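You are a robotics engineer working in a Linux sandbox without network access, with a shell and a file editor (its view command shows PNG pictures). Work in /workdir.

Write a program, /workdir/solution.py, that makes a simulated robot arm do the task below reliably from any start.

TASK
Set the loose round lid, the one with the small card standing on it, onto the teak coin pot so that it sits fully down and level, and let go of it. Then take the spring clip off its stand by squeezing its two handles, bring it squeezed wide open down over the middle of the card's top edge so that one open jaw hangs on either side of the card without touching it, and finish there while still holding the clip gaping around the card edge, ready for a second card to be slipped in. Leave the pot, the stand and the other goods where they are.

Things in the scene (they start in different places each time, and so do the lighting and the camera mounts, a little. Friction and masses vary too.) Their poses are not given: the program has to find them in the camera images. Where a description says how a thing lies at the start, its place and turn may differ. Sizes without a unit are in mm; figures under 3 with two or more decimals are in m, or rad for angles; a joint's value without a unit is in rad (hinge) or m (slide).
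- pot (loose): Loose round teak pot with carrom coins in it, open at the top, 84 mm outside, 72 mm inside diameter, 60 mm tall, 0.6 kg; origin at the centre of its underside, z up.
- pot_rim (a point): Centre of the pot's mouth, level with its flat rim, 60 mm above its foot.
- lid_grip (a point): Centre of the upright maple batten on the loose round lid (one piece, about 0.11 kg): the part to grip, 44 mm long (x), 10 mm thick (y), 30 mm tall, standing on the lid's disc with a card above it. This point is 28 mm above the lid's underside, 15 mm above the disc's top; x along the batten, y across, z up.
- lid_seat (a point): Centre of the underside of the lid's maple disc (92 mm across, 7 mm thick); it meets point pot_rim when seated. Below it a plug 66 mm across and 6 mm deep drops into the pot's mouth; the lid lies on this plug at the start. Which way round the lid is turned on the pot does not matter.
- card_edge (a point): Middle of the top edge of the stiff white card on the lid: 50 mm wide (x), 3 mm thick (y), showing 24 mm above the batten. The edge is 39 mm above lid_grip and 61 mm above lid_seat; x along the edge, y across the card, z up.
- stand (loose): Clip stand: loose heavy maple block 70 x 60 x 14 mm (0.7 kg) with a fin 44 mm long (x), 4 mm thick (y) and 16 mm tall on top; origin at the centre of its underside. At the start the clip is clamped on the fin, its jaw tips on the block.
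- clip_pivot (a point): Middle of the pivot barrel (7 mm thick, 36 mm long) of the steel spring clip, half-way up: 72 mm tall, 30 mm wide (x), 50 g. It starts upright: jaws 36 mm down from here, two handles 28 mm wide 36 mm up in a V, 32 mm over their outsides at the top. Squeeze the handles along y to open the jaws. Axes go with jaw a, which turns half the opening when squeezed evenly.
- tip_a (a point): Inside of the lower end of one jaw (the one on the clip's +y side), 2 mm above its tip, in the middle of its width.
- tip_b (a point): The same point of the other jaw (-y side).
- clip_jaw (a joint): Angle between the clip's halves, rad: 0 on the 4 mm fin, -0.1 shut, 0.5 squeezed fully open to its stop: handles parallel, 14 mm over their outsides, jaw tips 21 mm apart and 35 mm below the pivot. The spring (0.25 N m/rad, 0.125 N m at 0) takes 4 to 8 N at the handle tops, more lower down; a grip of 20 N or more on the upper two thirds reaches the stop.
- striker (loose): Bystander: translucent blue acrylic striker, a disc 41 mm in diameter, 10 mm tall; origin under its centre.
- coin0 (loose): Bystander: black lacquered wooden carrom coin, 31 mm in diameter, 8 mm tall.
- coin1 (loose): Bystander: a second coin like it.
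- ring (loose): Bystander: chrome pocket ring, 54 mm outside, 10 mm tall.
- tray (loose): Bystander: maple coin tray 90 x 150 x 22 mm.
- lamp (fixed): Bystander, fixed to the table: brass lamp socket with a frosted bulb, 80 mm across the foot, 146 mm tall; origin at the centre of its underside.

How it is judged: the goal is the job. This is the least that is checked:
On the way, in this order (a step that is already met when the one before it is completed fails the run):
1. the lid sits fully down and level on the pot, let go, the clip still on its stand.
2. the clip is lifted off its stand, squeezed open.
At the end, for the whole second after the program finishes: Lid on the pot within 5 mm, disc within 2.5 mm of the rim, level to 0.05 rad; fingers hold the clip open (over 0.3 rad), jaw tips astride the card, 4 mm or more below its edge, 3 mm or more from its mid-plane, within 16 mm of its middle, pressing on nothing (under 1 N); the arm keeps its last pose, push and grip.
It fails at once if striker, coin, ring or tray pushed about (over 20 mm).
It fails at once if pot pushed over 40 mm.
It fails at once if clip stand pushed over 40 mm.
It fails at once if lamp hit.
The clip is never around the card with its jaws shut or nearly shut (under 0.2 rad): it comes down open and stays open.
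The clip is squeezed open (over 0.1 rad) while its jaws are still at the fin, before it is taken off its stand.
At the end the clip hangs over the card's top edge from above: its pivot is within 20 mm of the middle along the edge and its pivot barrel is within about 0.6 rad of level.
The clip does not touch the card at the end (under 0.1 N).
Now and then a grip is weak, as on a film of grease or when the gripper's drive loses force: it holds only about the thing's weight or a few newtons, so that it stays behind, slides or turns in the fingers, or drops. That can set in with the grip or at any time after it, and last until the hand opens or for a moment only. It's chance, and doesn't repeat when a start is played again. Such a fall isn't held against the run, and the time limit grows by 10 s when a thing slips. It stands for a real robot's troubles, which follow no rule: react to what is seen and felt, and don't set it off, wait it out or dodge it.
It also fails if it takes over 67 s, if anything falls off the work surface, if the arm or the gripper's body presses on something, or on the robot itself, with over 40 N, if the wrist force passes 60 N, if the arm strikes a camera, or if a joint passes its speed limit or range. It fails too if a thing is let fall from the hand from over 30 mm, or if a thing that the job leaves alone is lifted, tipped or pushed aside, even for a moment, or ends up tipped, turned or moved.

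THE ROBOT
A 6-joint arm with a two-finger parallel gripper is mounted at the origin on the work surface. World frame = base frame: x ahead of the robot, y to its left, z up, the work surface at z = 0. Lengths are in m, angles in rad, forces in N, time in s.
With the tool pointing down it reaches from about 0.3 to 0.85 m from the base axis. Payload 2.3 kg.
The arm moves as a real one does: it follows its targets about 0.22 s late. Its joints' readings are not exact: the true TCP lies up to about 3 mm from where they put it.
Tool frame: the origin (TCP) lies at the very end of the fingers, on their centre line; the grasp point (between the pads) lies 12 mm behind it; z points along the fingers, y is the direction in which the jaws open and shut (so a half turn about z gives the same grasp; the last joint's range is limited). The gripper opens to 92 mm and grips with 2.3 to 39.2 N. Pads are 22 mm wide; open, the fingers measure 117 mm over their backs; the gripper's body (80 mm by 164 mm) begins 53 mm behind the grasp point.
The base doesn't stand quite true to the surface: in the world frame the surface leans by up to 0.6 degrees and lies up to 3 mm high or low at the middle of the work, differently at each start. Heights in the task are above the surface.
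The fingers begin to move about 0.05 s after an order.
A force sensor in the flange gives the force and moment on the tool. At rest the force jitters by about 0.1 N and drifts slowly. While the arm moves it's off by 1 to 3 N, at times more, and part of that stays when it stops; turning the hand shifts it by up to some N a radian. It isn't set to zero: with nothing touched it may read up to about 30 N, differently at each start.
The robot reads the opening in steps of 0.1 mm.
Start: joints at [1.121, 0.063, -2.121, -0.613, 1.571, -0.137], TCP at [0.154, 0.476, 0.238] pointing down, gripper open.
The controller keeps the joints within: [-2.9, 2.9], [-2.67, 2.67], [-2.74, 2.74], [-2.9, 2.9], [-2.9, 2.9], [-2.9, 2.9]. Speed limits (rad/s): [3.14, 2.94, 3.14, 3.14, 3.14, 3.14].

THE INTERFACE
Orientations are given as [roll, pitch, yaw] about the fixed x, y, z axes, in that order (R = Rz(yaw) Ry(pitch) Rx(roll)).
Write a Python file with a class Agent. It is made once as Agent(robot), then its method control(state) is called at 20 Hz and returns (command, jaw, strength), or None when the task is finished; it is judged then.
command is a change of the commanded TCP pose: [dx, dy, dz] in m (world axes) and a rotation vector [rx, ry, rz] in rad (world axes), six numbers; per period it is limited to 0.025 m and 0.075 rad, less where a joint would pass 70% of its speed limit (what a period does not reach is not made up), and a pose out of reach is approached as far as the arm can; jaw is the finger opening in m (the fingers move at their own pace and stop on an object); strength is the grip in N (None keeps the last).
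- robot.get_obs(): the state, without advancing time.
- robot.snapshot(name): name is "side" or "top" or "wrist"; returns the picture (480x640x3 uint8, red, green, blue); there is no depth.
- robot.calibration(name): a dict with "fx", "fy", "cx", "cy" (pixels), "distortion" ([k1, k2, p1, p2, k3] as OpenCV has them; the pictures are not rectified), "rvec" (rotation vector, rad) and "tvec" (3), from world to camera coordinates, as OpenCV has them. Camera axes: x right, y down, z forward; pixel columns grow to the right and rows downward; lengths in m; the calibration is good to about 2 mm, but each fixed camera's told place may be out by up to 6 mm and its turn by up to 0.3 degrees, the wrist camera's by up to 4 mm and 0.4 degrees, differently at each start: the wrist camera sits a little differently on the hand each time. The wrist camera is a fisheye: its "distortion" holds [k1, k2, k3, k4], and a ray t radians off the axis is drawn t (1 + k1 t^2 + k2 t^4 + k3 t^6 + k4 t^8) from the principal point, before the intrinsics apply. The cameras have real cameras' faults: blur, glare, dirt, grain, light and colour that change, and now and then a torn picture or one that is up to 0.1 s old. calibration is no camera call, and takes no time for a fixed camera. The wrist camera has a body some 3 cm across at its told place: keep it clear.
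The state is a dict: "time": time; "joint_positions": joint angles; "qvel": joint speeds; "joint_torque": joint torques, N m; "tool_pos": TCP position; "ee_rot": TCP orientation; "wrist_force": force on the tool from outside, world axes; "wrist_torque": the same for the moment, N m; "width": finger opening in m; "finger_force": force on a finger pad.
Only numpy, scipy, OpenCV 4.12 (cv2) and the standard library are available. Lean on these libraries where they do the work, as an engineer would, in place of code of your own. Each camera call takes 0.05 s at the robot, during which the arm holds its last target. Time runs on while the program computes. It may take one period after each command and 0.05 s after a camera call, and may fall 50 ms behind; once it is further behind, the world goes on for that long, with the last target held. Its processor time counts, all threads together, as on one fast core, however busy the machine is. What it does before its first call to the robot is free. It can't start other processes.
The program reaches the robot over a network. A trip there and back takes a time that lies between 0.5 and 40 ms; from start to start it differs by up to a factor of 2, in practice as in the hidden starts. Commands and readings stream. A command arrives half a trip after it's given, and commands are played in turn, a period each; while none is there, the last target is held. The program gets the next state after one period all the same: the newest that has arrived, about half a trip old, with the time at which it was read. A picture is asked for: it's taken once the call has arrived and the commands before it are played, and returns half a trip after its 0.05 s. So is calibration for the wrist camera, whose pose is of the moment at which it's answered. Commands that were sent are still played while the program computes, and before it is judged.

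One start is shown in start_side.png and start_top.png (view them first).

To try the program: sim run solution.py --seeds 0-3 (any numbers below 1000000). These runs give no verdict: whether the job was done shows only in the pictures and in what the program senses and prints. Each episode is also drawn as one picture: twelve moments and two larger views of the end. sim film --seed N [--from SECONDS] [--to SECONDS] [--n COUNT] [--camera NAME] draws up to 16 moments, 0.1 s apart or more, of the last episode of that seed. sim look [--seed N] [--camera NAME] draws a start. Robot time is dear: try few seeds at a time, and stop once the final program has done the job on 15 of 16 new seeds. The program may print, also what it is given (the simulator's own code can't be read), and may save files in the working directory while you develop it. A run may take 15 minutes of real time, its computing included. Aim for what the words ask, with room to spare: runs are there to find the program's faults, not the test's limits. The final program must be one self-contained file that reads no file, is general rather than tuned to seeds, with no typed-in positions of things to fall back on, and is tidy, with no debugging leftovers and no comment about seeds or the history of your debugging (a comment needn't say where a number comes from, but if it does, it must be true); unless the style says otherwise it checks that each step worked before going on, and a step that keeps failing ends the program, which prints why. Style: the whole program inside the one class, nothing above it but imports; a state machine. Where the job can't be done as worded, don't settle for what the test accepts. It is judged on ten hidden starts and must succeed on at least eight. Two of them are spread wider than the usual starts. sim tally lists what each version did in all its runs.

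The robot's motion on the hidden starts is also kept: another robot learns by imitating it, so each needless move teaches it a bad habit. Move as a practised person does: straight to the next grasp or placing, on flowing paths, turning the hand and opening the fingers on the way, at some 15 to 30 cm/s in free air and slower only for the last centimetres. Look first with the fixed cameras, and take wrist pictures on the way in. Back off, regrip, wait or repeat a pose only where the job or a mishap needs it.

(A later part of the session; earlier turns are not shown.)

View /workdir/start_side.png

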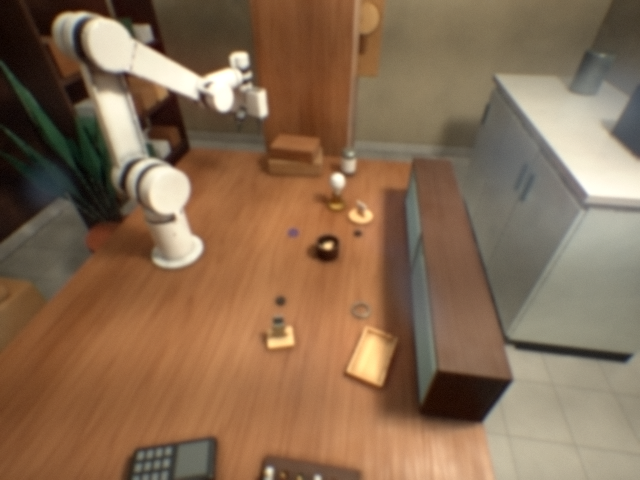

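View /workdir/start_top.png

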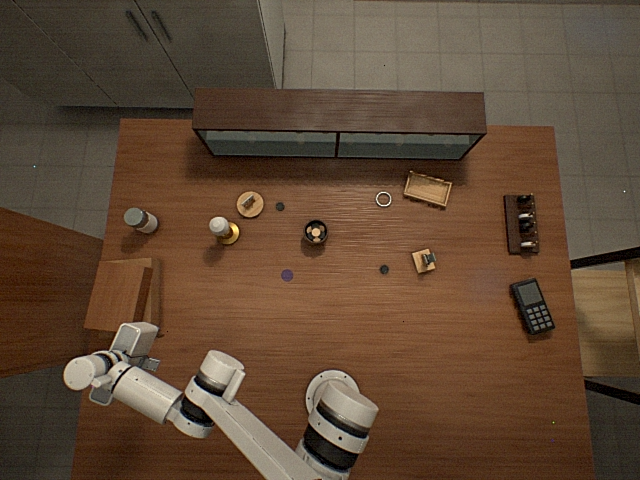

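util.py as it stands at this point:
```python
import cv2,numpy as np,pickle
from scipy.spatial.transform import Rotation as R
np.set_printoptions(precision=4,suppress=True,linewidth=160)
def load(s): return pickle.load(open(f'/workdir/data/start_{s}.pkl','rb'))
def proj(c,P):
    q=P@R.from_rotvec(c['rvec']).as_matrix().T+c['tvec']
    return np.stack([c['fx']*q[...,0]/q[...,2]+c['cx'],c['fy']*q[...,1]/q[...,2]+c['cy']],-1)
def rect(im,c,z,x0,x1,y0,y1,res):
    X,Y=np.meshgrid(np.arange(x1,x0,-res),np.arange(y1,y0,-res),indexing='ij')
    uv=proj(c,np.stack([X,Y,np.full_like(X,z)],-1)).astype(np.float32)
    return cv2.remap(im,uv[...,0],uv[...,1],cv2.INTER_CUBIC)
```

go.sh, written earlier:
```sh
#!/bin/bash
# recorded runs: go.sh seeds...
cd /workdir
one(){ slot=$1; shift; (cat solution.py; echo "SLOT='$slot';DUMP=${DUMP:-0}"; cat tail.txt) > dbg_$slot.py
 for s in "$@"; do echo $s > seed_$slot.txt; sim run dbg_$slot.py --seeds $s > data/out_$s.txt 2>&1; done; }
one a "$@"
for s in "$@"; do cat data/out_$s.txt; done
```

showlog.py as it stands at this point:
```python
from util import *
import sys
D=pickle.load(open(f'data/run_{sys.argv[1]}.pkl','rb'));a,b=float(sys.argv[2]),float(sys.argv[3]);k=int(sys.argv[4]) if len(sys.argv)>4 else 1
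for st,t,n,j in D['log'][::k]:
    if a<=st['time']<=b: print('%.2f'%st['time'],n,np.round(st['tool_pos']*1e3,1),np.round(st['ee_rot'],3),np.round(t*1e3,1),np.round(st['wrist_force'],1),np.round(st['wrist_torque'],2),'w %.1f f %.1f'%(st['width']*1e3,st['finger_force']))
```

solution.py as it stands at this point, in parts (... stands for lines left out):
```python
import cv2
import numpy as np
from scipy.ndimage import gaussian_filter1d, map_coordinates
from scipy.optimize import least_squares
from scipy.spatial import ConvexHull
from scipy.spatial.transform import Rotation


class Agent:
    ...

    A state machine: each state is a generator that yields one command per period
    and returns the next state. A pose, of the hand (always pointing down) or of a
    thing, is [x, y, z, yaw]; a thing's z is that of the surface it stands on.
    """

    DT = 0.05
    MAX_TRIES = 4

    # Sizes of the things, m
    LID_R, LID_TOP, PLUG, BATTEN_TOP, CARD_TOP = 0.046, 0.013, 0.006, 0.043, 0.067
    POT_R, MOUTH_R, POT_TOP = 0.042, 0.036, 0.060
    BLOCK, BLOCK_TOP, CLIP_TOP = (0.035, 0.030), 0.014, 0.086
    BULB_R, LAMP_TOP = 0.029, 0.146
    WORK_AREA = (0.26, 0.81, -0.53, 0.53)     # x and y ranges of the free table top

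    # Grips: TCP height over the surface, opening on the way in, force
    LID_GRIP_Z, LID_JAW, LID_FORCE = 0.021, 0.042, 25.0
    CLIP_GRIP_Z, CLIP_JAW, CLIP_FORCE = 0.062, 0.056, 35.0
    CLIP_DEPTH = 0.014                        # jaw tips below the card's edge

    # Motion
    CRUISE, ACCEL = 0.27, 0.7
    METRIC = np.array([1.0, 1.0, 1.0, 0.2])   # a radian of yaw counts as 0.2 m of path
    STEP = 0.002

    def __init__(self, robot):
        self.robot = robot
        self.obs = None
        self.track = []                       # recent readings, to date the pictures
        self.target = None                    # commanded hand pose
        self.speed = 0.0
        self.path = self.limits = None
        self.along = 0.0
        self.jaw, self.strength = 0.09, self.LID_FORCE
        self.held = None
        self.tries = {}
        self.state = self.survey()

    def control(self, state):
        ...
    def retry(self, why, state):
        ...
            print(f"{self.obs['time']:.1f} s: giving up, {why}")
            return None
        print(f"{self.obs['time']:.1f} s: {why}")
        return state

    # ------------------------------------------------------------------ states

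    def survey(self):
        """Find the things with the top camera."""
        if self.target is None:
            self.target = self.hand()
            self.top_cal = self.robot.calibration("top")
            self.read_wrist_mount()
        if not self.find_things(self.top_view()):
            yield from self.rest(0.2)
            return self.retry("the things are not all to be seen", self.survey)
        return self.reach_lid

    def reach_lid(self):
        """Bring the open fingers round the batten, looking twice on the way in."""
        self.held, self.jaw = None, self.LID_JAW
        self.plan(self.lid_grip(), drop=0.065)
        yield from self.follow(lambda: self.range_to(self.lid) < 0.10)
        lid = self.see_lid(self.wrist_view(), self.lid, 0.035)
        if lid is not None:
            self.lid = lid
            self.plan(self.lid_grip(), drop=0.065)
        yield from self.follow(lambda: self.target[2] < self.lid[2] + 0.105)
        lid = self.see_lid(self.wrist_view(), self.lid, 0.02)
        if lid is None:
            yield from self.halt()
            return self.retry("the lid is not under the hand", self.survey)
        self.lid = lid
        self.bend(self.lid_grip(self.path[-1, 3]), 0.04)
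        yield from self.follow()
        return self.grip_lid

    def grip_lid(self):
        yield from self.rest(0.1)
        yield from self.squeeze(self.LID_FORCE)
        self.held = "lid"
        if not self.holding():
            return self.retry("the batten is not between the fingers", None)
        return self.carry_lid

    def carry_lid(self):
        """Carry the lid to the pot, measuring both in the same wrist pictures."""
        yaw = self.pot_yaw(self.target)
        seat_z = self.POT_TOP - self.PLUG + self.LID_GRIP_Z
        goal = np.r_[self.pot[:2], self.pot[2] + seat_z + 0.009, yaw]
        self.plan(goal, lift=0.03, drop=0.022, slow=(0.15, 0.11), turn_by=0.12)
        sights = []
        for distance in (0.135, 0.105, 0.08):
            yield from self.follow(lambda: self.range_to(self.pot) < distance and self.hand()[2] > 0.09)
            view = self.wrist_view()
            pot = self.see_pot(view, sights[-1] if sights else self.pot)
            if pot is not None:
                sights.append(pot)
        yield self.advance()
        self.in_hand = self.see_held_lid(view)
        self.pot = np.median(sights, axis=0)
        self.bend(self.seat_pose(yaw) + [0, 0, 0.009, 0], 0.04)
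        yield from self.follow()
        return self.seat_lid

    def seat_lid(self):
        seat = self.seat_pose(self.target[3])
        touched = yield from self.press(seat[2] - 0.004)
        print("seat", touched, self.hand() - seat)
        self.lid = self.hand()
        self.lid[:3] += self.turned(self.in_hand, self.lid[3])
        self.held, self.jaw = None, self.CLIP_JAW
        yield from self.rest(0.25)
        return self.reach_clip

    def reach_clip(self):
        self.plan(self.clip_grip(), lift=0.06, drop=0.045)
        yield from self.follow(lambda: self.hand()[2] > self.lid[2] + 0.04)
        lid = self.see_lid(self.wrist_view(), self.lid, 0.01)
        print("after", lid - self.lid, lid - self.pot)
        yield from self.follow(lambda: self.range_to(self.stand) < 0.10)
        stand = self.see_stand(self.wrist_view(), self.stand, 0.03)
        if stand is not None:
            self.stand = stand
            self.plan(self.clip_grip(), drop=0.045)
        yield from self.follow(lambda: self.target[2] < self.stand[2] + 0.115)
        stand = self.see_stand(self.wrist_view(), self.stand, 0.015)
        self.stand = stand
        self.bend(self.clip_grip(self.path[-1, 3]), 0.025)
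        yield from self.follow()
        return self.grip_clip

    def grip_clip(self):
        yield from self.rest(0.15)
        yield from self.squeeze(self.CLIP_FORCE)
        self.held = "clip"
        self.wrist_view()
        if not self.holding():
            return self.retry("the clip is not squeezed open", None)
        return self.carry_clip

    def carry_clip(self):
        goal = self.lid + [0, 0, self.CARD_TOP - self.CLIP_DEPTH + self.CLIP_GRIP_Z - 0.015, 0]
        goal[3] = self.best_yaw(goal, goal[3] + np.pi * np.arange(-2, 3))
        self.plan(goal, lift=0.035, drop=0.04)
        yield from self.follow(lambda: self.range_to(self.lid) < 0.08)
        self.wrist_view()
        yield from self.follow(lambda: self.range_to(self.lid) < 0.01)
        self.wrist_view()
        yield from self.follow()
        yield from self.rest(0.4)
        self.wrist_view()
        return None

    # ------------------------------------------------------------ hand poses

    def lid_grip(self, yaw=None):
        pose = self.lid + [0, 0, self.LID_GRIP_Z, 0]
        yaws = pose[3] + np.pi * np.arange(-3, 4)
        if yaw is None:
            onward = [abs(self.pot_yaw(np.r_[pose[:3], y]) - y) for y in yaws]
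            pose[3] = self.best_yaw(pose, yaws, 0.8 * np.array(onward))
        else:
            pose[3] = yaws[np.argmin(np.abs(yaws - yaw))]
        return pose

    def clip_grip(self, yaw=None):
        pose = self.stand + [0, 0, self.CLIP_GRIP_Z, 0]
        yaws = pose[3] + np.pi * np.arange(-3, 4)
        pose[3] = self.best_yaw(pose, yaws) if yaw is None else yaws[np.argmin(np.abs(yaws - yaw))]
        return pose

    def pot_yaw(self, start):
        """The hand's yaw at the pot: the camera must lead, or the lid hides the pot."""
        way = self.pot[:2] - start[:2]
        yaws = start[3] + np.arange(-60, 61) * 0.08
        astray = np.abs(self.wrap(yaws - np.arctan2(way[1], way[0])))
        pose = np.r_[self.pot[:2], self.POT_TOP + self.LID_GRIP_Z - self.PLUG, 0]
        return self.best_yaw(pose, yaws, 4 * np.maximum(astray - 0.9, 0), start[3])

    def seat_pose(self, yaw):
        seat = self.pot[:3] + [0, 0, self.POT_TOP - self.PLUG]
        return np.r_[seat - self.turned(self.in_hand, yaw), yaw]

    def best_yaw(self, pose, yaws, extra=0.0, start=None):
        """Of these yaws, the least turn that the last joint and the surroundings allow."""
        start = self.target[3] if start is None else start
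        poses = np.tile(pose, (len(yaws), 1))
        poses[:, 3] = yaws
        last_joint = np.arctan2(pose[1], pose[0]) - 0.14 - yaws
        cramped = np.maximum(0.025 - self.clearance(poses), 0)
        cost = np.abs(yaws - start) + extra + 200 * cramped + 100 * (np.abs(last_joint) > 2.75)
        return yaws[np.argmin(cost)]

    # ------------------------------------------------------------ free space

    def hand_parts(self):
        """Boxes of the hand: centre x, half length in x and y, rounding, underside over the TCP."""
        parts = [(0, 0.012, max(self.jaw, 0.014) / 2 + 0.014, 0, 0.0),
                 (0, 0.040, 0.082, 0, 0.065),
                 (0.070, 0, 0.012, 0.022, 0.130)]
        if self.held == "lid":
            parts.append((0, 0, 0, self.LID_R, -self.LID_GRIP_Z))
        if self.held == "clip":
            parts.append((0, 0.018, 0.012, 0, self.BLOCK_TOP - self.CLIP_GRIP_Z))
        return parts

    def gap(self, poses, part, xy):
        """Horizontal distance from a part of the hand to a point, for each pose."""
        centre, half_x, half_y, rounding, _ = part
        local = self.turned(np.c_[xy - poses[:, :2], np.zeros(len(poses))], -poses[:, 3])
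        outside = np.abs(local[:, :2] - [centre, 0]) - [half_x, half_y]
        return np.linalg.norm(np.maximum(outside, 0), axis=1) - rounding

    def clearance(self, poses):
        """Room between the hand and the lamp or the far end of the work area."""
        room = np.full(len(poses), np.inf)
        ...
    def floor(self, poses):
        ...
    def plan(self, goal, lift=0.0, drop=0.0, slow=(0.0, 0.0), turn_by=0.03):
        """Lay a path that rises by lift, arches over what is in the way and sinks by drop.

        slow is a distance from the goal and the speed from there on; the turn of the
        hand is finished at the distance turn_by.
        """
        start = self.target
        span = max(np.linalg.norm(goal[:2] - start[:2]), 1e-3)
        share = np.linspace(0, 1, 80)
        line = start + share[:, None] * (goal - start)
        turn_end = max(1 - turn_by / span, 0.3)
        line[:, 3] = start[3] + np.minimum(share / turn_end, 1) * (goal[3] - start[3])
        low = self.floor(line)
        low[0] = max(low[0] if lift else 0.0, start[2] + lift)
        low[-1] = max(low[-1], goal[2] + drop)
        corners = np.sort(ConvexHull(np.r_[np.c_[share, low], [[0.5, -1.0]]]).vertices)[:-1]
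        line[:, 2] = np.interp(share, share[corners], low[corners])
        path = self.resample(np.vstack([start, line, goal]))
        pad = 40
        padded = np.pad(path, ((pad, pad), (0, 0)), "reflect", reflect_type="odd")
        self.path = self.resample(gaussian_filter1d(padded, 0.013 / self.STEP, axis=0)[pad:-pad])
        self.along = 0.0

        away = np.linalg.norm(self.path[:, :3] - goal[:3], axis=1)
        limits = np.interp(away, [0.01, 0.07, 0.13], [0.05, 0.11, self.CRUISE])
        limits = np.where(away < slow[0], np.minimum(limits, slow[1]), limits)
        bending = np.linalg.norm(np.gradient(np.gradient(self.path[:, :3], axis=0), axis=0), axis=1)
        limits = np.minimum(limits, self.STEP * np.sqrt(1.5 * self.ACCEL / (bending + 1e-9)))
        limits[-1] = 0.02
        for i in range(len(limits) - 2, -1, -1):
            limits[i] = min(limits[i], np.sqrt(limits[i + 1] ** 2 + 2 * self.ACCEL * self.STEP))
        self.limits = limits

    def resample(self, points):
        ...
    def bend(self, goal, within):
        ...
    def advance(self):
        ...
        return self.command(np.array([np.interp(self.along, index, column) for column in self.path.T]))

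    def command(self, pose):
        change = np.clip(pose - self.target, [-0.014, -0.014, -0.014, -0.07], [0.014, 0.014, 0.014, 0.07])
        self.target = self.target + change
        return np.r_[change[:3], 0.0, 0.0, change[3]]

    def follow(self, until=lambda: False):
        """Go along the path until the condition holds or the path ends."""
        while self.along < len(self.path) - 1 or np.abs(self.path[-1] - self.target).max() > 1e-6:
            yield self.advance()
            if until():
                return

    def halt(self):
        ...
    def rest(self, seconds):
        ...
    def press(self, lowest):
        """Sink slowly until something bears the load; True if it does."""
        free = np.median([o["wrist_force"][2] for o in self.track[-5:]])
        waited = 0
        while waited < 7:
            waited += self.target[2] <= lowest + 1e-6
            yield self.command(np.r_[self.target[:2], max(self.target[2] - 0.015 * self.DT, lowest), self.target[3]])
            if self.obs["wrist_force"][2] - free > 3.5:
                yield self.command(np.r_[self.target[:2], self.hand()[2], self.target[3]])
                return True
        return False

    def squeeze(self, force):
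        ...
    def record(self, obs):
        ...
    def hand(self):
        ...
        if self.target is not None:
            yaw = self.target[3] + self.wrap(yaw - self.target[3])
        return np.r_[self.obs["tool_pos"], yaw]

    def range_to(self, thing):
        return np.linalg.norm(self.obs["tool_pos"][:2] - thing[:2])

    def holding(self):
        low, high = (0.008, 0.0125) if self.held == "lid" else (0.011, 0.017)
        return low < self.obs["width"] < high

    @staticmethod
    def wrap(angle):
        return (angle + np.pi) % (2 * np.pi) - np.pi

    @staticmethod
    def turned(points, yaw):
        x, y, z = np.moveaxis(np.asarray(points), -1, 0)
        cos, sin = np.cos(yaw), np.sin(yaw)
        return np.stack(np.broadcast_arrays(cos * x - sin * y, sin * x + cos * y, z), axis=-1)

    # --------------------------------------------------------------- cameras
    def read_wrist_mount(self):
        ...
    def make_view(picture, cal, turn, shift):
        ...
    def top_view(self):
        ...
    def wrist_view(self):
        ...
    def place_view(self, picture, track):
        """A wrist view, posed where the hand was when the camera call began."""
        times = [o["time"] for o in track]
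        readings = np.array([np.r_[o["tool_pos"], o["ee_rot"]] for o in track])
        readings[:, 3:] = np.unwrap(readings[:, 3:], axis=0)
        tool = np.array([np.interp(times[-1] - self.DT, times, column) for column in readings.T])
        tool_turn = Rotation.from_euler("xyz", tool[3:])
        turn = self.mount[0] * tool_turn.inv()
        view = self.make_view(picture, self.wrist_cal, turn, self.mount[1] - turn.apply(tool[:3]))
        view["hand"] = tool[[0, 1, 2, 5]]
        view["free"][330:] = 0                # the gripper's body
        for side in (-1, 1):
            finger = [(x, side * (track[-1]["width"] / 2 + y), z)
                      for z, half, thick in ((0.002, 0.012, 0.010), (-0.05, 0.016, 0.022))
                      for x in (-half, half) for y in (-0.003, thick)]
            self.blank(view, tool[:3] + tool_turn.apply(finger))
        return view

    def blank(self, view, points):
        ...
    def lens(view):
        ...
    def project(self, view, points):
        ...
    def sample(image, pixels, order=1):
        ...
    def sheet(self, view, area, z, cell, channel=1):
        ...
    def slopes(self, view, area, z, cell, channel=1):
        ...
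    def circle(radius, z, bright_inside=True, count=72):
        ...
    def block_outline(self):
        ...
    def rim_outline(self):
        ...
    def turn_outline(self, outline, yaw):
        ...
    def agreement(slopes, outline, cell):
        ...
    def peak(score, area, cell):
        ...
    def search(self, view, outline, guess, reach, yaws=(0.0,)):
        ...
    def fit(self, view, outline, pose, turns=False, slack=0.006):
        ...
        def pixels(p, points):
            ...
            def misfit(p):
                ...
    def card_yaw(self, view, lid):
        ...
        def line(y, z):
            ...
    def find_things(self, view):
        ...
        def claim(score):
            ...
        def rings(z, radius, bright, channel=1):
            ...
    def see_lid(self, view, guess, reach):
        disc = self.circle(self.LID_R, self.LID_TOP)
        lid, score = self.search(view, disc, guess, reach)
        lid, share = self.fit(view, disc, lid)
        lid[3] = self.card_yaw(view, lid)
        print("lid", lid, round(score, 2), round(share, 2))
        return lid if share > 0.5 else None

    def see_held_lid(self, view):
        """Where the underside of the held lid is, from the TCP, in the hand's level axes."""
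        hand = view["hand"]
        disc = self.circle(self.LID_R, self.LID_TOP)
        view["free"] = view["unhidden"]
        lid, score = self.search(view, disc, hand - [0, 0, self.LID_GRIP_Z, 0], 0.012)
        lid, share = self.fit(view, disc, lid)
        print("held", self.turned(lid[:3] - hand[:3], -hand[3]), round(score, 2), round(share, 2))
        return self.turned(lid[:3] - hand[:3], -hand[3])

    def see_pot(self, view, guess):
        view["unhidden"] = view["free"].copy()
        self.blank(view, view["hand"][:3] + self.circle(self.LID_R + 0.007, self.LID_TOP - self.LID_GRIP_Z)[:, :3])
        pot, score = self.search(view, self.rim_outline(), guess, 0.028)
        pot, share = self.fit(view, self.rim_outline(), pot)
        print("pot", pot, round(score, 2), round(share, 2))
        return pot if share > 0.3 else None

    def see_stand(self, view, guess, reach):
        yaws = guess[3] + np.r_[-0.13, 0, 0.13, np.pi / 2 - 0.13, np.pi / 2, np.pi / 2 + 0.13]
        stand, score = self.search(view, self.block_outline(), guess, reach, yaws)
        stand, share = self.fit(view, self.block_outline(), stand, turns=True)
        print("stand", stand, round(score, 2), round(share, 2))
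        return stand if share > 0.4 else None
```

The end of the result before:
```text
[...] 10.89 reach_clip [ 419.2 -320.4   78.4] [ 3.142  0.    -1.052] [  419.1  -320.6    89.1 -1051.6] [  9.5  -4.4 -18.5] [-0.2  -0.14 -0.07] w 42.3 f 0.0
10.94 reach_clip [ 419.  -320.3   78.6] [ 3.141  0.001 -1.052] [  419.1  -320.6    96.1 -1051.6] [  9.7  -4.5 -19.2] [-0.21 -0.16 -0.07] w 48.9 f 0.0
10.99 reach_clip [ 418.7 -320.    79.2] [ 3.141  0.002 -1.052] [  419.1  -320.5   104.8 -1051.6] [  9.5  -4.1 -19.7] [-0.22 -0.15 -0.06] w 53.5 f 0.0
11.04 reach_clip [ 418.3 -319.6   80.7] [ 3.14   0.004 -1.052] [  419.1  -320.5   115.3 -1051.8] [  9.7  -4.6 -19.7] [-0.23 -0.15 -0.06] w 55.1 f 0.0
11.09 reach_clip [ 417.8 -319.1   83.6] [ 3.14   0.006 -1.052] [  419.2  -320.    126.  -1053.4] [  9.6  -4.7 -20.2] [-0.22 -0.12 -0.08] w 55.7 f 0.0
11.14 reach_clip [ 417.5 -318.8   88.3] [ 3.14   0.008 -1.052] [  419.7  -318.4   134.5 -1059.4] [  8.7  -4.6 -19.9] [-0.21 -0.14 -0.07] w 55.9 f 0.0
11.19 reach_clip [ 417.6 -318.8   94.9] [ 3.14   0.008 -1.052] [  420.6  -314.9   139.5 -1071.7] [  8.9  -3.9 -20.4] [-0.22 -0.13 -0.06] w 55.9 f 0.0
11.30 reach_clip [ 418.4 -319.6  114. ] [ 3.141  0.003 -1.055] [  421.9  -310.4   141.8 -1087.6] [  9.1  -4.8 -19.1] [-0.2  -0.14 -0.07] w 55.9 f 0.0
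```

```bash
cd /workdir; cat > showpics.py <<'E'
from util import *
import sys
D=pickle.load(open(f'data/run_{sys.argv[1]}.pkl','rb'))
P=D['pics']
idx=[int(i) for i in sys.argv[2].split(',')] if len(sys.argv)>2 else range(len(P))
z=float(sys.argv[3]) if len(sys.argv)>3 else 1.5
o=[]
for i in idx:
    p=P[i];v=cv2.resize(p['im'][100:360,190:490,::-1],None,fx=z,fy=z,interpolation=cv2.INTER_CUBIC);cv2.putText(v,f"{i%len(P)} {p['state']} {p['track'][-1]['time']:.2f}",(5,20),0,.6,(255,0,0),2);o.append(v)
n=int(1800/o[0].shape[1])
while len(o)%n: o.append(o[0]*0)
cv2.imwrite('m.png',np.vstack([np.hstack(o[i:i+n]) for i in range(0,len(o),n)]))
E
python3 showpics.py 0; python3 - <<'E'
from util import *
from scipy.optimize import least_squares
L=[l[0] for s in (0,8) for l in pickle.load(open(f'data/run_{s}.pkl','rb'))['log']]
q=np.array([l['joint_positions'] for l in L]);p=np.array([l['tool_pos'] for l in L]);e=np.array([l['ee_rot'] for l in L])
k=np.abs(e[:,1])<.004;q,p=q[k],p[k]
r=np.sqrt((p[:,:2]**2).sum(1)-.0683**2)
f=lambda x:np.hypot(r-x[0],p[:,2]-x[1])-np.sqrt(x[2]**2+x[3]**2+2*x[2]*x[3]*np.cos(q[:,2]+x[4]))
s=least_squares(f,[.2,0,.45,.4,0]);x=s.x;print(x,np.abs(s.fun).max(),q.min(0),q.max(0))
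d=np.sqrt(x[2]**2+x[3]**2+2*x[2]*x[3]*np.cos(-2.74+x[4]))
for z in (.02,.06,.1,.15,.2): print(z,np.hypot(x[0]+np.sqrt(max(d*d-(z-x[1])**2,0)),.0683))
E
```

View /workdir/m.png

```text
[ 0.2168  0.0574  0.3576  0.3234 -0.0066] 0.001825554274486163 [-0.7825  0.0634 -2.6842 -1.6413  1.5707 -0.2317] [ 1.121   0.8001 -1.8726 -0.6126  1.571   1.7955]
0.02 0.35604181311559147
0.06 0.361102810973825
0.1 0.3545062036047035
0.15 0.3261019123487265
0.2 0.22733650965691213
```

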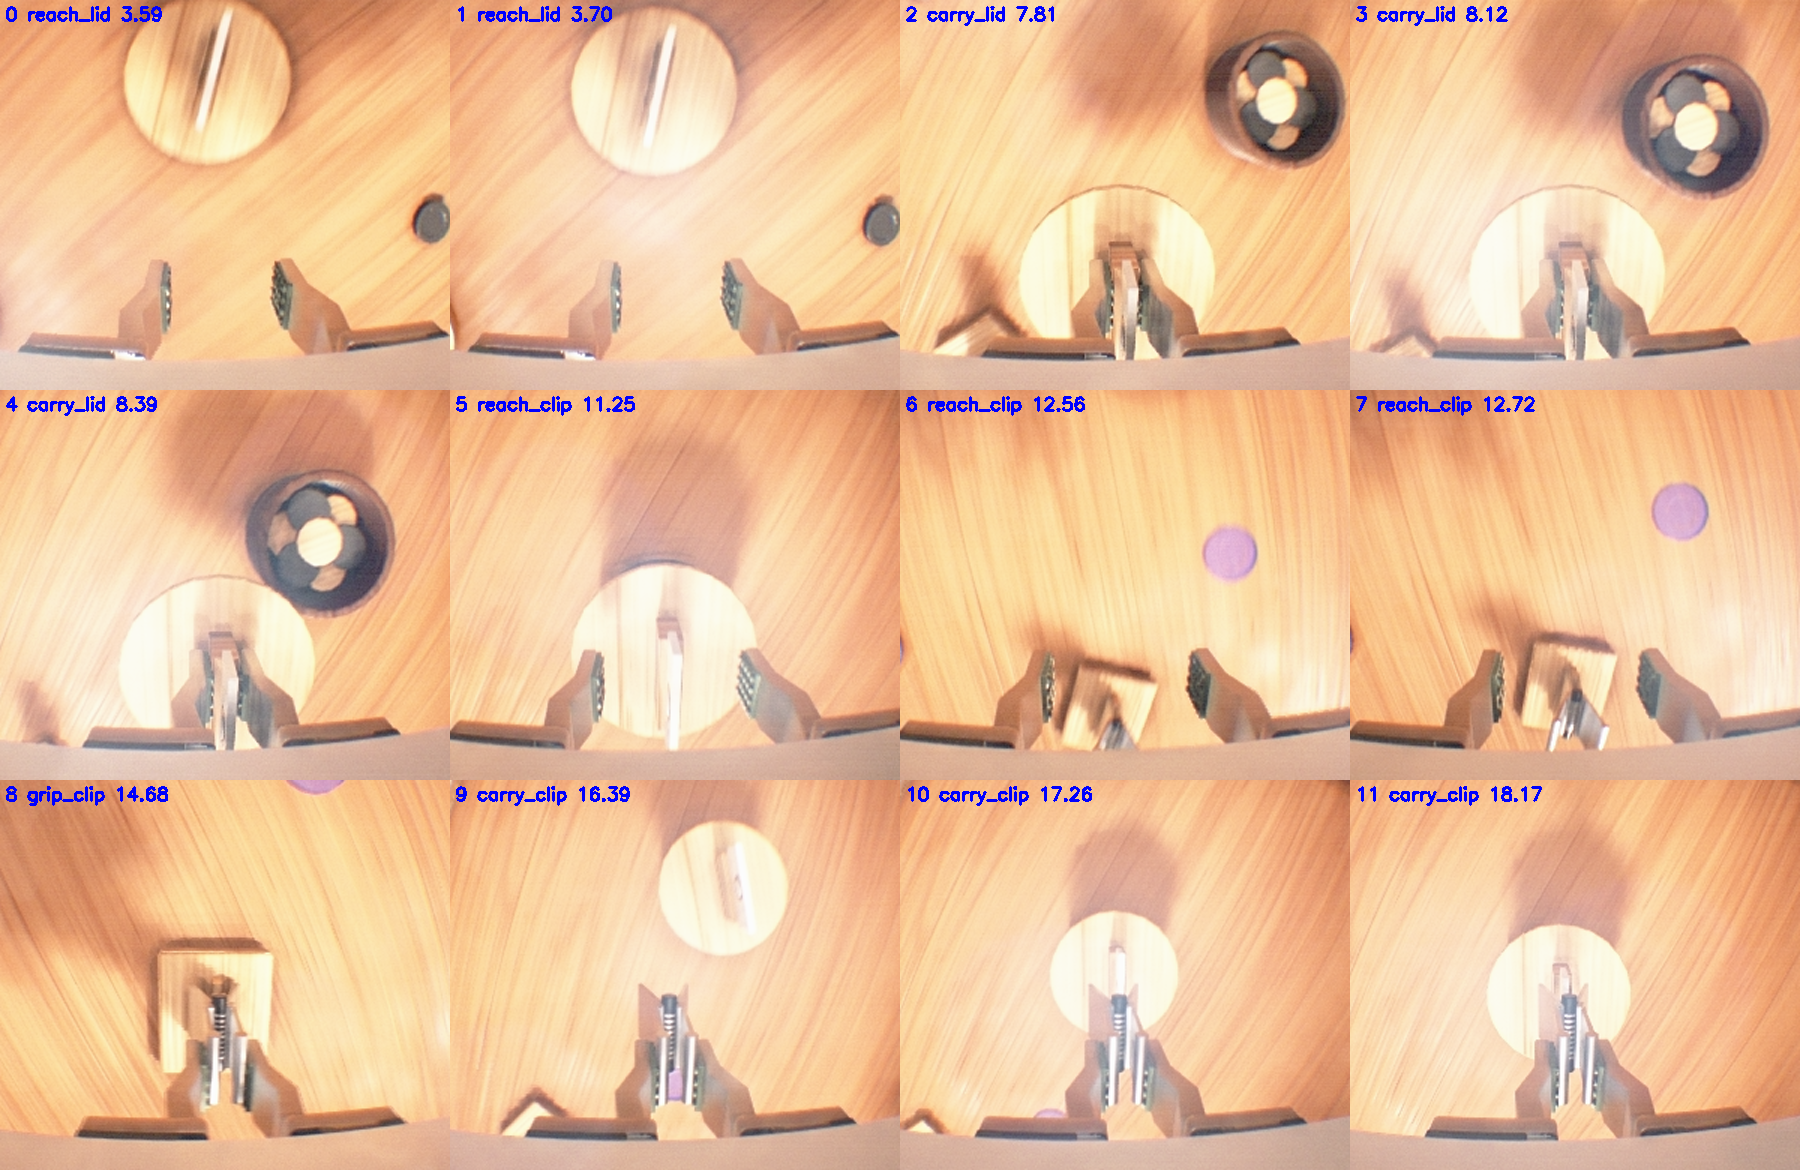

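```bash
cd /workdir; python3 - <<'E'
s=open('solution.py').read()
a=s.index("    def survey(self):");b=s.index("    # ------------------------------------------------------------ hand poses")
s=s[:a]+'''    def survey(self):
        """Find the things with the top camera."""
        self.target = self.hand()
        self.top_cal = self.robot.calibration("top")
        self.read_wrist_mount()
        if not self.find_things(self.top_view()):
            yield from self.rest(0.2)
            return self.retry("the things are not all to be seen", self.survey)
        return self.reach_lid

    def reach_lid(self):
        """Bring the open fingers round the batten."""
        self.jaw = self.LID_JAW
        lid = yield from self.close_in(self.lid, self.see_lid, self.lid_grip, self.CARD_TOP)
        if lid is None:
            return self.retry("could not get at the lid", self.find_lid)
        self.lid = lid
        return self.grip_lid

    def grip_lid(self):
        yield from self.squeeze(self.LID_FORCE)
        if not 0.008 < self.obs["width"] < 0.0125:
            return self.retry("the batten is not between the fingers", self.find_lid)
        self.held, self.hang = "lid", self.target[2] - self.lid[2]
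        return self.carry_lid

    def carry_lid(self):
        """Carry the lid to the pot, measuring both in the same wrist pictures."""
        yaw = self.pot_yaw(self.target)

        def lay_path(lift):
            above = np.r_[self.pot[:2], self.pot[2] + self.POT_TOP + self.hang + 0.003, yaw]
            self.plan(above, lift, drop=0.024, slow=(0.15, 0.12), turn_by=0.12)

        def slipped():
            return self.obs["width"] < (0.008 if self.hang < self.CARD_TOP else 0.002)

        lay_path(0.035)
        sightings, views = [], []
        for distance in (0.135, 0.105, 0.08):
            yield from self.follow(lambda: slipped() or (
                self.range_to(self.pot) < distance and self.hand()[2] > self.POT_TOP + self.hang))
            if slipped():
                return self.lid_slipped
            view = self.wrist_view()
            yield self.advance()
            held = self.see_held_lid(view)
            yield self.advance()
            if held is not None:
                self.in_hand = held
                sightings += self.sighting(view, self.see_pot(view, self.pot))
        if not sightings:
            return self.retry("lid and pot are not both to be seen", None)
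        self.pot = self.fuse(sightings)
        self.bend(self.seat_pose(yaw) + [0, 0, self.PLUG + 0.003, 0], 0.04)
        yield from self.follow(slipped)
        return self.lid_slipped if slipped() else self.seat_lid

    def lid_slipped(self):
        """Carry on if the fingers have caught the lid by its card, else look for it."""
        if self.obs["width"] > 0.002:
            self.hang = self.CARD_TOP
            return self.retry("the lid has slid down to its card", self.carry_lid)
        yield from ()
        return self.retry("the lid has left the fingers", self.find_lid)

    def find_lid(self):
        """Open, rise and look for the lid below."""
        self.held, self.jaw = None, self.CLIP_JAW
        yield from self.rise(0.17)
        view = self.wrist_view()
        lid = self.see_lid(view, self.pot + [0, 0, self.POT_TOP - self.PLUG, 0], 0.035)
        if lid is not None and self.seated(lid):
            self.lid = lid
            return self.reach_clip
        if lid is None:
            lid = self.see_lid(view, np.r_[self.target[:2], 0, 0], 0.25)
        if lid is None:
            return self.retry("the lid is not to be seen", self.find_lid)
        self.lid = lid
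        return self.reach_lid

    def seat_lid(self):
        """Feel the lid down; the height of the touch tells whether the plug went in."""
        seat = self.seat_pose(self.target[3])
        touched = yield from self.press(seat[2] - 0.005)
        print("seat", touched, self.hand() - seat)
        return self.release_lid

    def release_lid(self):
        """Let go, and check that the lid stays seated."""
        self.held, self.jaw = None, self.CLIP_JAW
        yield from self.rest(0.2)
        view = self.wrist_view()
        hand = view["hand"]
        placed = np.r_[hand[:3] + self.turned(self.in_hand, hand[3]), hand[3]]
        lid = self.see_lid(view, placed, 0.012)
        if lid is None or not self.seated(lid):
            return self.retry("the lid is not seated", self.find_lid)
        print("after", lid - placed, lid - self.pot)
        # The batten was midway between the fingers, so its seeming offset is the camera's.
        self.lid = np.r_[lid[:3] - self.turned([0, self.in_hand[1], 0], hand[3]), hand[3]]
        self.mount = self.mount[0], self.mount[1] + self.mount[0].apply([0, -self.in_hand[1], 0])
        return self.reach_clip

    def reach_clip(self):
        """Bring the open fingers round the clip's handles."""
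        self.jaw = self.CLIP_JAW
        stand = yield from self.close_in(self.stand, self.see_stand, self.clip_grip, self.CLIP_TOP)
        if stand is None:
            return self.retry("could not get at the clip", self.reach_clip)
        self.stand = stand
        return self.grip_clip

    def grip_clip(self):
        yield from self.squeeze(self.CLIP_FORCE)
        self.wrist_view()
        if not self.clip_gapes():
            return self.retry("the clip is not squeezed open", None)
        self.held, self.hang = "clip", self.CLIP_GRIP_Z - self.BLOCK_TOP
        return self.carry_clip

    def carry_clip(self):
        goal = self.lid + [0, 0, self.CARD_TOP - self.CLIP_DEPTH + self.hang, 0]
        goal[3] = self.best_yaw(goal, goal[3] + np.pi * np.arange(-2, 3))
        self.plan(goal, lift=0.04, drop=0.042)
        yield from self.follow(lambda: self.range_to(self.lid) < 0.02)
        self.wrist_view()
        yield from self.follow()
        yield from self.rest(0.4)
        self.wrist_view()
        return None

    def close_in(self, thing, see, grip, height):
        """Go to a grip on a thing, looking at it twice on the way in; its pose, or None."""
        goal = grip(thing)
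        drop = thing[2] + height + 0.03 - goal[2]
        self.plan(goal, lift=0.06 if self.target[2] < self.floor(self.target[None])[0] else 0.0, drop=drop)
        sightings = []
        for distance, above in ((0.06, 1.0), (0.015, 0.05), (0.015, 0.035)):
            yield from self.follow(lambda: self.range_to(goal) < distance
                                   and self.hand()[2] < thing[2] + height + above)
            view = self.wrist_view()
            yield self.advance()
            sightings += self.sighting(view, see(view, thing, 0.03))
            if sightings:
                thing = self.fuse(sightings)
                goal = grip(thing, goal[3])
                if abs(goal[3] - self.path[-1, 3]) < 0.4:
                    self.bend(goal, 0.035)
                else:
                    goal = grip(thing)
                    self.plan(goal, drop=drop)
            if len(sightings) == 2:
                break
        if sightings:
            free = self.upward_force()
            yield from self.follow(lambda: self.obs["wrist_force"][2] - free > 8)
            if self.arrived():
                yield from self.rest(0.1)
                return thing
        yield from self.rise(thing[2] + height + 0.07)
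        return None

'''+s[b:]
a=s.index("    def lid_grip(self");b=s.index("    def pot_yaw(")
s=s[:a]+'''    def lid_grip(self, lid, near=None):
        """The grip on the batten, set off sideways where the hand would lack room."""
        pose = lid + [0, 0, self.LID_GRIP_Z, 0]
        yaws = pose[3] + np.pi * np.arange(-3, 4)
        if near is None:
            onward = [abs(self.pot_yaw(np.r_[pose[:3], y]) - y) for y in yaws]
            near = self.best_yaw(pose, yaws, 0.8 * np.array(onward))
        pose[3] = yaws[np.argmin(np.abs(yaws - near))]
        shifts = np.array([(x, y, 0) for x in np.linspace(-0.008, 0.008, 5) for y in np.linspace(-0.012, 0.012, 7)])
        poses = pose + np.c_[self.turned(shifts, pose[3]), np.zeros(len(shifts))]
        return poses[np.argmin(np.linalg.norm(shifts, axis=1) + 3 * np.maximum(0.014 - self.clearance(poses), 0))]

    def clip_grip(self, stand, near=None):
        pose = stand + [0, 0, self.CLIP_GRIP_Z, 0]
        yaws = pose[3] + np.pi * np.arange(-3, 4)
        pose[3] = self.best_yaw(pose, yaws) if near is None else yaws[np.argmin(np.abs(yaws - near))]
        return pose

'''+s[b:]
s=s.replace('''        if self.held == "lid":
            parts.append((0, 0, 0, self.LID_R, -self.LID_GRIP_Z))
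        if self.held == "clip":
            parts.append((0, 0.018, 0.012, 0, self.BLOCK_TOP - self.CLIP_GRIP_Z))
''','''        if self.held == "lid":
            parts.append((0, 0, 0, self.LID_R, -self.hang))
        if self.held == "clip":
            parts.append((0, 0.018, 0.012, 0, -self.hang))
''')
s=s.replace('''        low = self.floor(line)
''','''        radius = np.linalg.norm(line[:, :2], axis=1, keepdims=True)
        line[:, :2] *= np.maximum(min(self.NEAREST, radius[0, 0], radius[-1, 0]) / radius, 1)
        low = self.floor(line)
''')
s=s.replace("[[0.5, -1.0]]]).vertices)[:-1]","[[0, -1], [1, -1]]]).vertices)[:-2]")
s=s.replace("0.013 / self.STEP","0.018 / self.STEP")
s=s.replace('''    STEP = 0.002
''','''    STEP = 0.002
    NEAREST = 0.39                            # closer to the base, the elbow nears its limit
''')
s=s.replace("0.021, 0.042, 25.0","0.021, 0.046, 18.0")
s=s.replace('''        self.held = None
        self.tries''','''        self.held, self.hang = None, 0.0      # what is in the hand, and how far it reaches below the TCP
        self.tries''')
a=s.index("    def follow(");b=s.index("    def rest(")
s=s[:a]+'''    def arrived(self):
        return np.abs(self.path[-1] - self.target).max() < 1e-6

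    def follow(self, until=lambda: False):
        """Go along the path until the condition holds or the path ends."""
        while not self.arrived() and not until():
            yield self.advance()

    def rise(self, height):
        """Go straight up, stop, and take up any motion that the arm has not made."""
        self.speed = 0.0
        self.plan(np.r_[self.target[:2], max(height, self.target[2] + 0.005), self.target[3]])
        yield from self.follow()
        yield from self.rest(0.35)
        if np.linalg.norm((self.hand() - self.target) * self.METRIC) > 0.006:
            self.target = self.hand()
            level = Rotation.from_euler("xyz", [np.pi, 0, self.target[3]])
            yield np.r_[0, 0, 0, (level * Rotation.from_euler("xyz", self.obs["ee_rot"]).inv()).as_rotvec()]

'''+s[b:]
s=s.replace('''np.median([o["wrist_force"][2] for o in self.track[-5:]])
        waited''','''self.upward_force()
        waited''').replace("0.015 * self.DT, lowest","0.012 * self.DT, lowest")
a=s.index("    def holding(");b=s.index("    @staticmethod\n    def wrap")
s=s[:a]+'''    def upward_force(self):
        return np.median([o["wrist_force"][2] for o in self.track[-5:]])

    def clip_gapes(self):
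        return 0.011 < self.obs["width"] < 0.017

    def seated(self, lid):
        offset = lid[:3] - self.pot[:3] - [0, 0, self.POT_TOP - self.PLUG]
        return np.linalg.norm(offset[:2]) < 0.0045 and abs(offset[2]) < 0.005

'''+s[b:]
s=s.replace('''        tool = np.array([np.interp(times[-1] - self.DT, times, column) for column in readings.T])
''','''        tool, earlier = np.array([np.interp(times[-1] - self.DT - np.array([0, self.OLDEST]), times, column)
                                  for column in readings.T]).T
''')
s=s.replace('''        view["hand"] = tool[[0, 1, 2, 5]]
''','''        view["hand"], view["earlier"] = tool[[0, 1, 2, 5]], earlier[[0, 1, 2, 5]]
''')
s=s.replace('''    MAX_TRIES = 4
''','''    OLDEST = 0.1                              # a picture may be this old, s
    MAX_TRIES = 4
''')
a=s.index("    def see_held_lid(");b=s.index("    def see_stand(")
s=s[:a]+'''    def see_held_lid(self, view):
        """Where the underside of the held lid is, from the TCP, in the hand's level axes."""
        hand = view["hand"]
        disc = self.circle(self.LID_R, self.LID_TOP)
        lid, score = max((self.search(view, disc, hand - [0, 0, hang, 0], 0.015)
                          for hang in np.arange(0.021, self.CARD_TOP, 0.008)), key=lambda found: found[1])
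        lid, share = self.fit(view, disc, lid, slack=0.02)
        print("held", self.turned(lid[:3] - hand[:3], -hand[3]), round(score, 2), round(share, 2))
        self.blank(view, lid[:3] + self.circle(self.LID_R + 0.003, self.LID_TOP)[:, :3])
        return self.turned(lid[:3] - hand[:3], -hand[3]) if share > 0.4 else None

    def see_pot(self, view, guess):
        pot, score = self.search(view, self.rim_outline(), guess, 0.028)
        pot, share = self.fit(view, self.rim_outline(), pot)
        print("pot", pot, round(score, 2), round(share, 2))
        return pot if share > 0.3 else None

'''+s[b:]+'''
    def sighting(self, view, pose):
        """A pose as seen, and how it would differ were the picture as old as it can be."""
        if pose is None:
            return []
        now, earlier = view["hand"], view["earlier"]
        turn = self.wrap(earlier[3] - now[3])
        return [(pose, np.r_[earlier[:3] + self.turned(pose[:3] - now[:3], turn) - pose[:3], turn])]

    def fuse(self, sightings):
        """One pose from several sightings, taking as few pictures for old as will fit."""
        poses, lags = (np.array(column) for column in zip(*sightings))
        poses[:, 3] = poses[-1, 3] + self.wrap(2 * (poses[:, 3] - poses[-1, 3])) / 2
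        agree = np.abs(poses[:, 3] - poses[-1, 3]) < 0.3
        poses, lags = poses[agree], lags[agree]

        def spread(ages):
            dated = poses + ages[:, None] * lags
            return (((dated - dated.mean(axis=0)) / [0.001, 0.001, 0.002, 0.05]) ** 2).sum() + 3 * (ages > 0).sum()

        ages = min(map(np.array, product(np.linspace(0, 1, 6), repeat=len(poses))), key=spread)
        print("ages", ages)
        return (poses + ages[:, None] * lags).mean(axis=0)
'''
s=s.replace("import cv2\n","from itertools import product\n\nimport cv2\n")
open('solution.py','w').write(s)
E
sed -i '1a import numpy; numpy.set_printoptions(precision=4,suppress=True)' tail.txt; ./go.sh 8 9 10 21
```

```text
seed 8: ran (16.84 s)
  peaks (forces smoothed over 0.04 s; joint_speed as a share of its limit): {'wrist_N': 14.26, 'joint_speed': 0.25}
  printed:
    top [ 0.427 -0.253  0.     0.21 ] [0.442 0.07  0.    0.   ] [0.558 0.314 0.    0.   ] [0.5577 0.1732 0.     0.3927] [0.99 0.95 0.98 0.94]
      0.00 -> reach_lid w=0.0918 f=0.0
    lid [ 0.4243 -0.2464  0.0025  0.28  ] 0.81 0.97
    ages [0.]
    lid [ 0.4242 -0.2469 -0.0002  0.21  ] 0.8 0.98
    ages [0. 0.]
      4.78 -> grip_lid w=0.0460 f=0.0
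      5.23 -> carry_lid w=0.0099 f=18.0
    held [-0.0006  0.0015 -0.0243] 0.58 0.96
    pot [0.4374 0.0762 0.001  0.    ] 0.53 0.55
    held [-0.0006  0.0016 -0.0241] 0.59 0.98
    pot [ 0.4377  0.077   0.0016 -0.    ] 0.6 0.7
    held [-0.0005  0.0016 -0.0241] 0.59 1.0
    pot [ 0.4378  0.0775  0.0004 -0.    ] 0.61 0.72
    ages [0. 0. 0.]
      8.32 -> seat_lid w=0.0099 f=18.0
    seat True [ 0.001   0.0002 -0.002   0.    ]
      9.57 -> release_lid w=0.0099 f=18.0
    lid [0.439  0.0772 0.0531 0.63  ] 0.51 0.9
    after [ 0.0012  0.      0.0008 -0.015 ] [0.0014 0.0003 0.0521 0.63  ]
      9.78 -> reach_clip w=0.0230 f=0.0
    stand [0.5538 0.1764 0.0012 0.3478] 0.97 0.78
    ages [0.]
    stand [ 0.5549  0.1775 -0.0056  0.3482] 0.87 0.88
    ages [0. 0.]
      12.20 -> grip_clip w=0.0561 f=0.0
      12.70 -> carry_clip w=0.0135 f=35.0
      15.47 -> None w=0.0135 f=35.0
seed 8 drawn, picture: /workdir/pics/film_30_8.png
1 run
seed 9: ran (20.12 s, 0.06 s of it while the program computed)
  peaks (forces smoothed over 0.04 s; joint_speed as a share of its limit): {'wrist_N': 11.67, 'joint_speed': 0.31}
  printed:
    top [0.4225 0.357  0.     1.89  ] [ 0.51  -0.246  0.     0.   ] [0.524 0.266 0.    0.   ] [ 0.6812 -0.0843  0.      0.7854] [0.94 0.89 0.94 0.73]
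      0.00 -> reach_lid w=0.0918 f=0.0
    lid [ 0.4238  0.3521 -0.0072  2.905 ] 0.76 1.0
    ages [0.]
    lid [ 0.4142  0.3556 -0.0033  1.89  ] 0.8 0.97
    ages [0.]
      4.52 -> grip_lid w=0.0460 f=0.0
      4.97 -> carry_lid w=0.0099 f=17.9
    held [-0.0012 -0.001  -0.0213] 0.42 0.85
    pot [ 0.4968 -0.2556  0.0003 -0.    ] 0.66 0.69
    held [-0.0012 -0.001  -0.0213] 0.49 0.93
    pot [ 0.4997 -0.2473  0.0015 -0.    ] 0.66 0.65
    held [-0.0009 -0.0011 -0.0208] 0.57 0.96
    pot [ 0.4996 -0.2469  0.0019 -0.    ] 0.5 0.8
    ages [0.8 0.  0. ]
      10.02 -> seat_lid w=0.0099 f=17.9
    seat True [ 0.0009  0.     -0.0019 -0.    ]
      11.27 -> release_lid w=0.0099 f=18.0
    lid [ 0.5003 -0.2473  0.053   2.625 ] 0.43 0.89
    after [ 0.0003 -0.0006 -0.0002  3.135 ] [ 0.0007 -0.0003  0.0514  2.6144]
      11.47 -> reach_clip w=0.0231 f=0.0
    stand [ 0.6752 -0.0858 -0.0045  0.7129] 0.96 1.0
    ages [0.]
    stand [ 0.6749 -0.0868 -0.0054  0.7006] 0.95 0.82
    ages [0. 0.]
      14.77 -> grip_clip w=0.0561 f=0.0
      15.27 -> carry_clip w=0.0135 f=35.0
      18.75 -> None w=0.0135 f=35.0
seed 9 drawn, picture: /workdir/pics/film_31_9.png
1 run
seed 10: ran (18.37 s, 0.07 s of it while the program computed)
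  peaks (forces smoothed over 0.04 s; joint_speed as a share of its limit): {'wrist_N': 9.73, 'joint_speed': 0.28}
  printed:
    top [0.5945 0.287  0.     2.66  ] [ 0.438 -0.222  0.     0.   ] [0.562 0.398 0.    0.   ] [ 0.5617 -0.0403  0.      0.5236] [0.99 0.92 0.95 0.9 ]
      0.00 -> reach_lid w=0.0918 f=0.0
    lid [ 0.5917  0.2901 -0.0006  2.66  ] 0.97 0.96
    ages [0.]
    lid [ 0.5955  0.2892 -0.0106  2.66  ] 0.64 0.97
    ages [0.  0.6]
      4.07 -> grip_lid w=0.0460 f=0.0
      4.52 -> carry_lid w=0.0099 f=18.0
    held [-0.01    0.0028 -0.0225] 0.48 0.89
    pot [ 0.4479 -0.2104  0.0013  0.    ] 0.77 0.38
    held [-0.0102  0.0027 -0.0232] 0.46 0.91
    pot [ 0.4385 -0.2175 -0.001  -0.    ] 0.82 0.67
    held [-0.0101  0.0027 -0.0232] 0.45 0.89
    pot [ 0.438  -0.2175 -0.0029 -0.    ] 0.75 0.73
    ages [0. 1. 1.]
      8.50 -> seat_lid w=0.0099 f=18.0
    seat True [ 0.0006 -0.0002  0.0025  0.0001]
      9.35 -> release_lid w=0.0099 f=18.0
    lid [ 0.443  -0.2104  0.0539  0.56  ] 0.4 0.78
    after [-0.0006 -0.001  -0.0022  1.519 ] [-0.0004 -0.0009  0.0537  0.5593]
      9.55 -> reach_clip w=0.0231 f=0.0
    stand [ 0.5581 -0.0344 -0.0061  0.4939] 0.8 0.83
    ages [0.]
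    stand [ 0.5584 -0.0392 -0.0025  0.4691] 0.85 0.94
    ages [0.4 0. ]
      12.88 -> grip_clip w=0.0561 f=0.0
      13.38 -> carry_clip w=0.0135 f=34.9
      17.01 -> None w=0.0135 f=34.9
seed 10 drawn, picture: /workdir/pics/film_32_10.png
1 run
seed 21: ran (21.05 s, 0.07 s of it while the program computed)
  peaks (forces smoothed over 0.04 s; joint_speed as a share of its limit): {'wrist_N': 9.64, 'joint_speed': 0.19}
  printed:
    top [0.7145 0.0665 0.     3.115 ] [ 0.408 -0.348  0.     0.   ] [0.69 0.28 0.   0.  ] [0.5157 0.2637 0.     2.8798] [0.96 0.88 0.88 0.62]
      0.00 -> reach_lid w=0.0918 f=0.0
    lid [ 0.7192  0.0492 -0.0035  0.    ] 0.94 0.93
    ages [0.]
    lid [ 0.7064  0.0612 -0.0008  0.    ] 0.74 0.98
    ages [0.8 0. ]
      4.51 -> grip_lid w=0.0460 f=0.0
      4.96 -> carry_lid w=0.0099 f=18.0
    held [ 0.0031  0.     -0.0225] 0.4 0.81
    pot [ 0.3976 -0.3496 -0.0041 -0.    ] 0.69 0.3
    held [ 0.0031 -0.0001 -0.0224] 0.34 0.74
    pot [ 0.3972 -0.3552  0.008   0.    ] 0.7 0.6
    held [ 0.0031 -0.     -0.0221] 0.36 0.72
    pot [ 0.401  -0.3501  0.0062 -0.    ] 0.67 0.63
    ages [0.6 0. ]
      8.98 -> seat_lid w=0.0099 f=18.0
    seat True [ 0.0005 -0.0003 -0.0025 -0.    ]
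      10.23 -> release_lid w=0.0099 f=18.0
    lid [ 0.4012 -0.351   0.0586  2.87  ] 0.41 0.77
    after [ 0.0001 -0.0006  0.0008  4.2157] [ 0.0002 -0.0006  0.0517  2.8678]
      10.43 -> reach_clip w=0.0231 f=0.0
    stand [ 0.5066  0.2542 -0.0055  2.8099] 0.56 0.84
    ages [0.]
    stand [ 0.5066  0.2535 -0.0059  2.8061] 0.65 0.81
    ages [0. 0.]
      14.77 -> grip_clip w=0.0561 f=0.0
      15.27 -> carry_clip w=0.0135 f=35.0
      19.69 -> None w=0.0135 f=35.0
seed 21 drawn, picture: /workdir/pics/film_33_21.png
1 run
```

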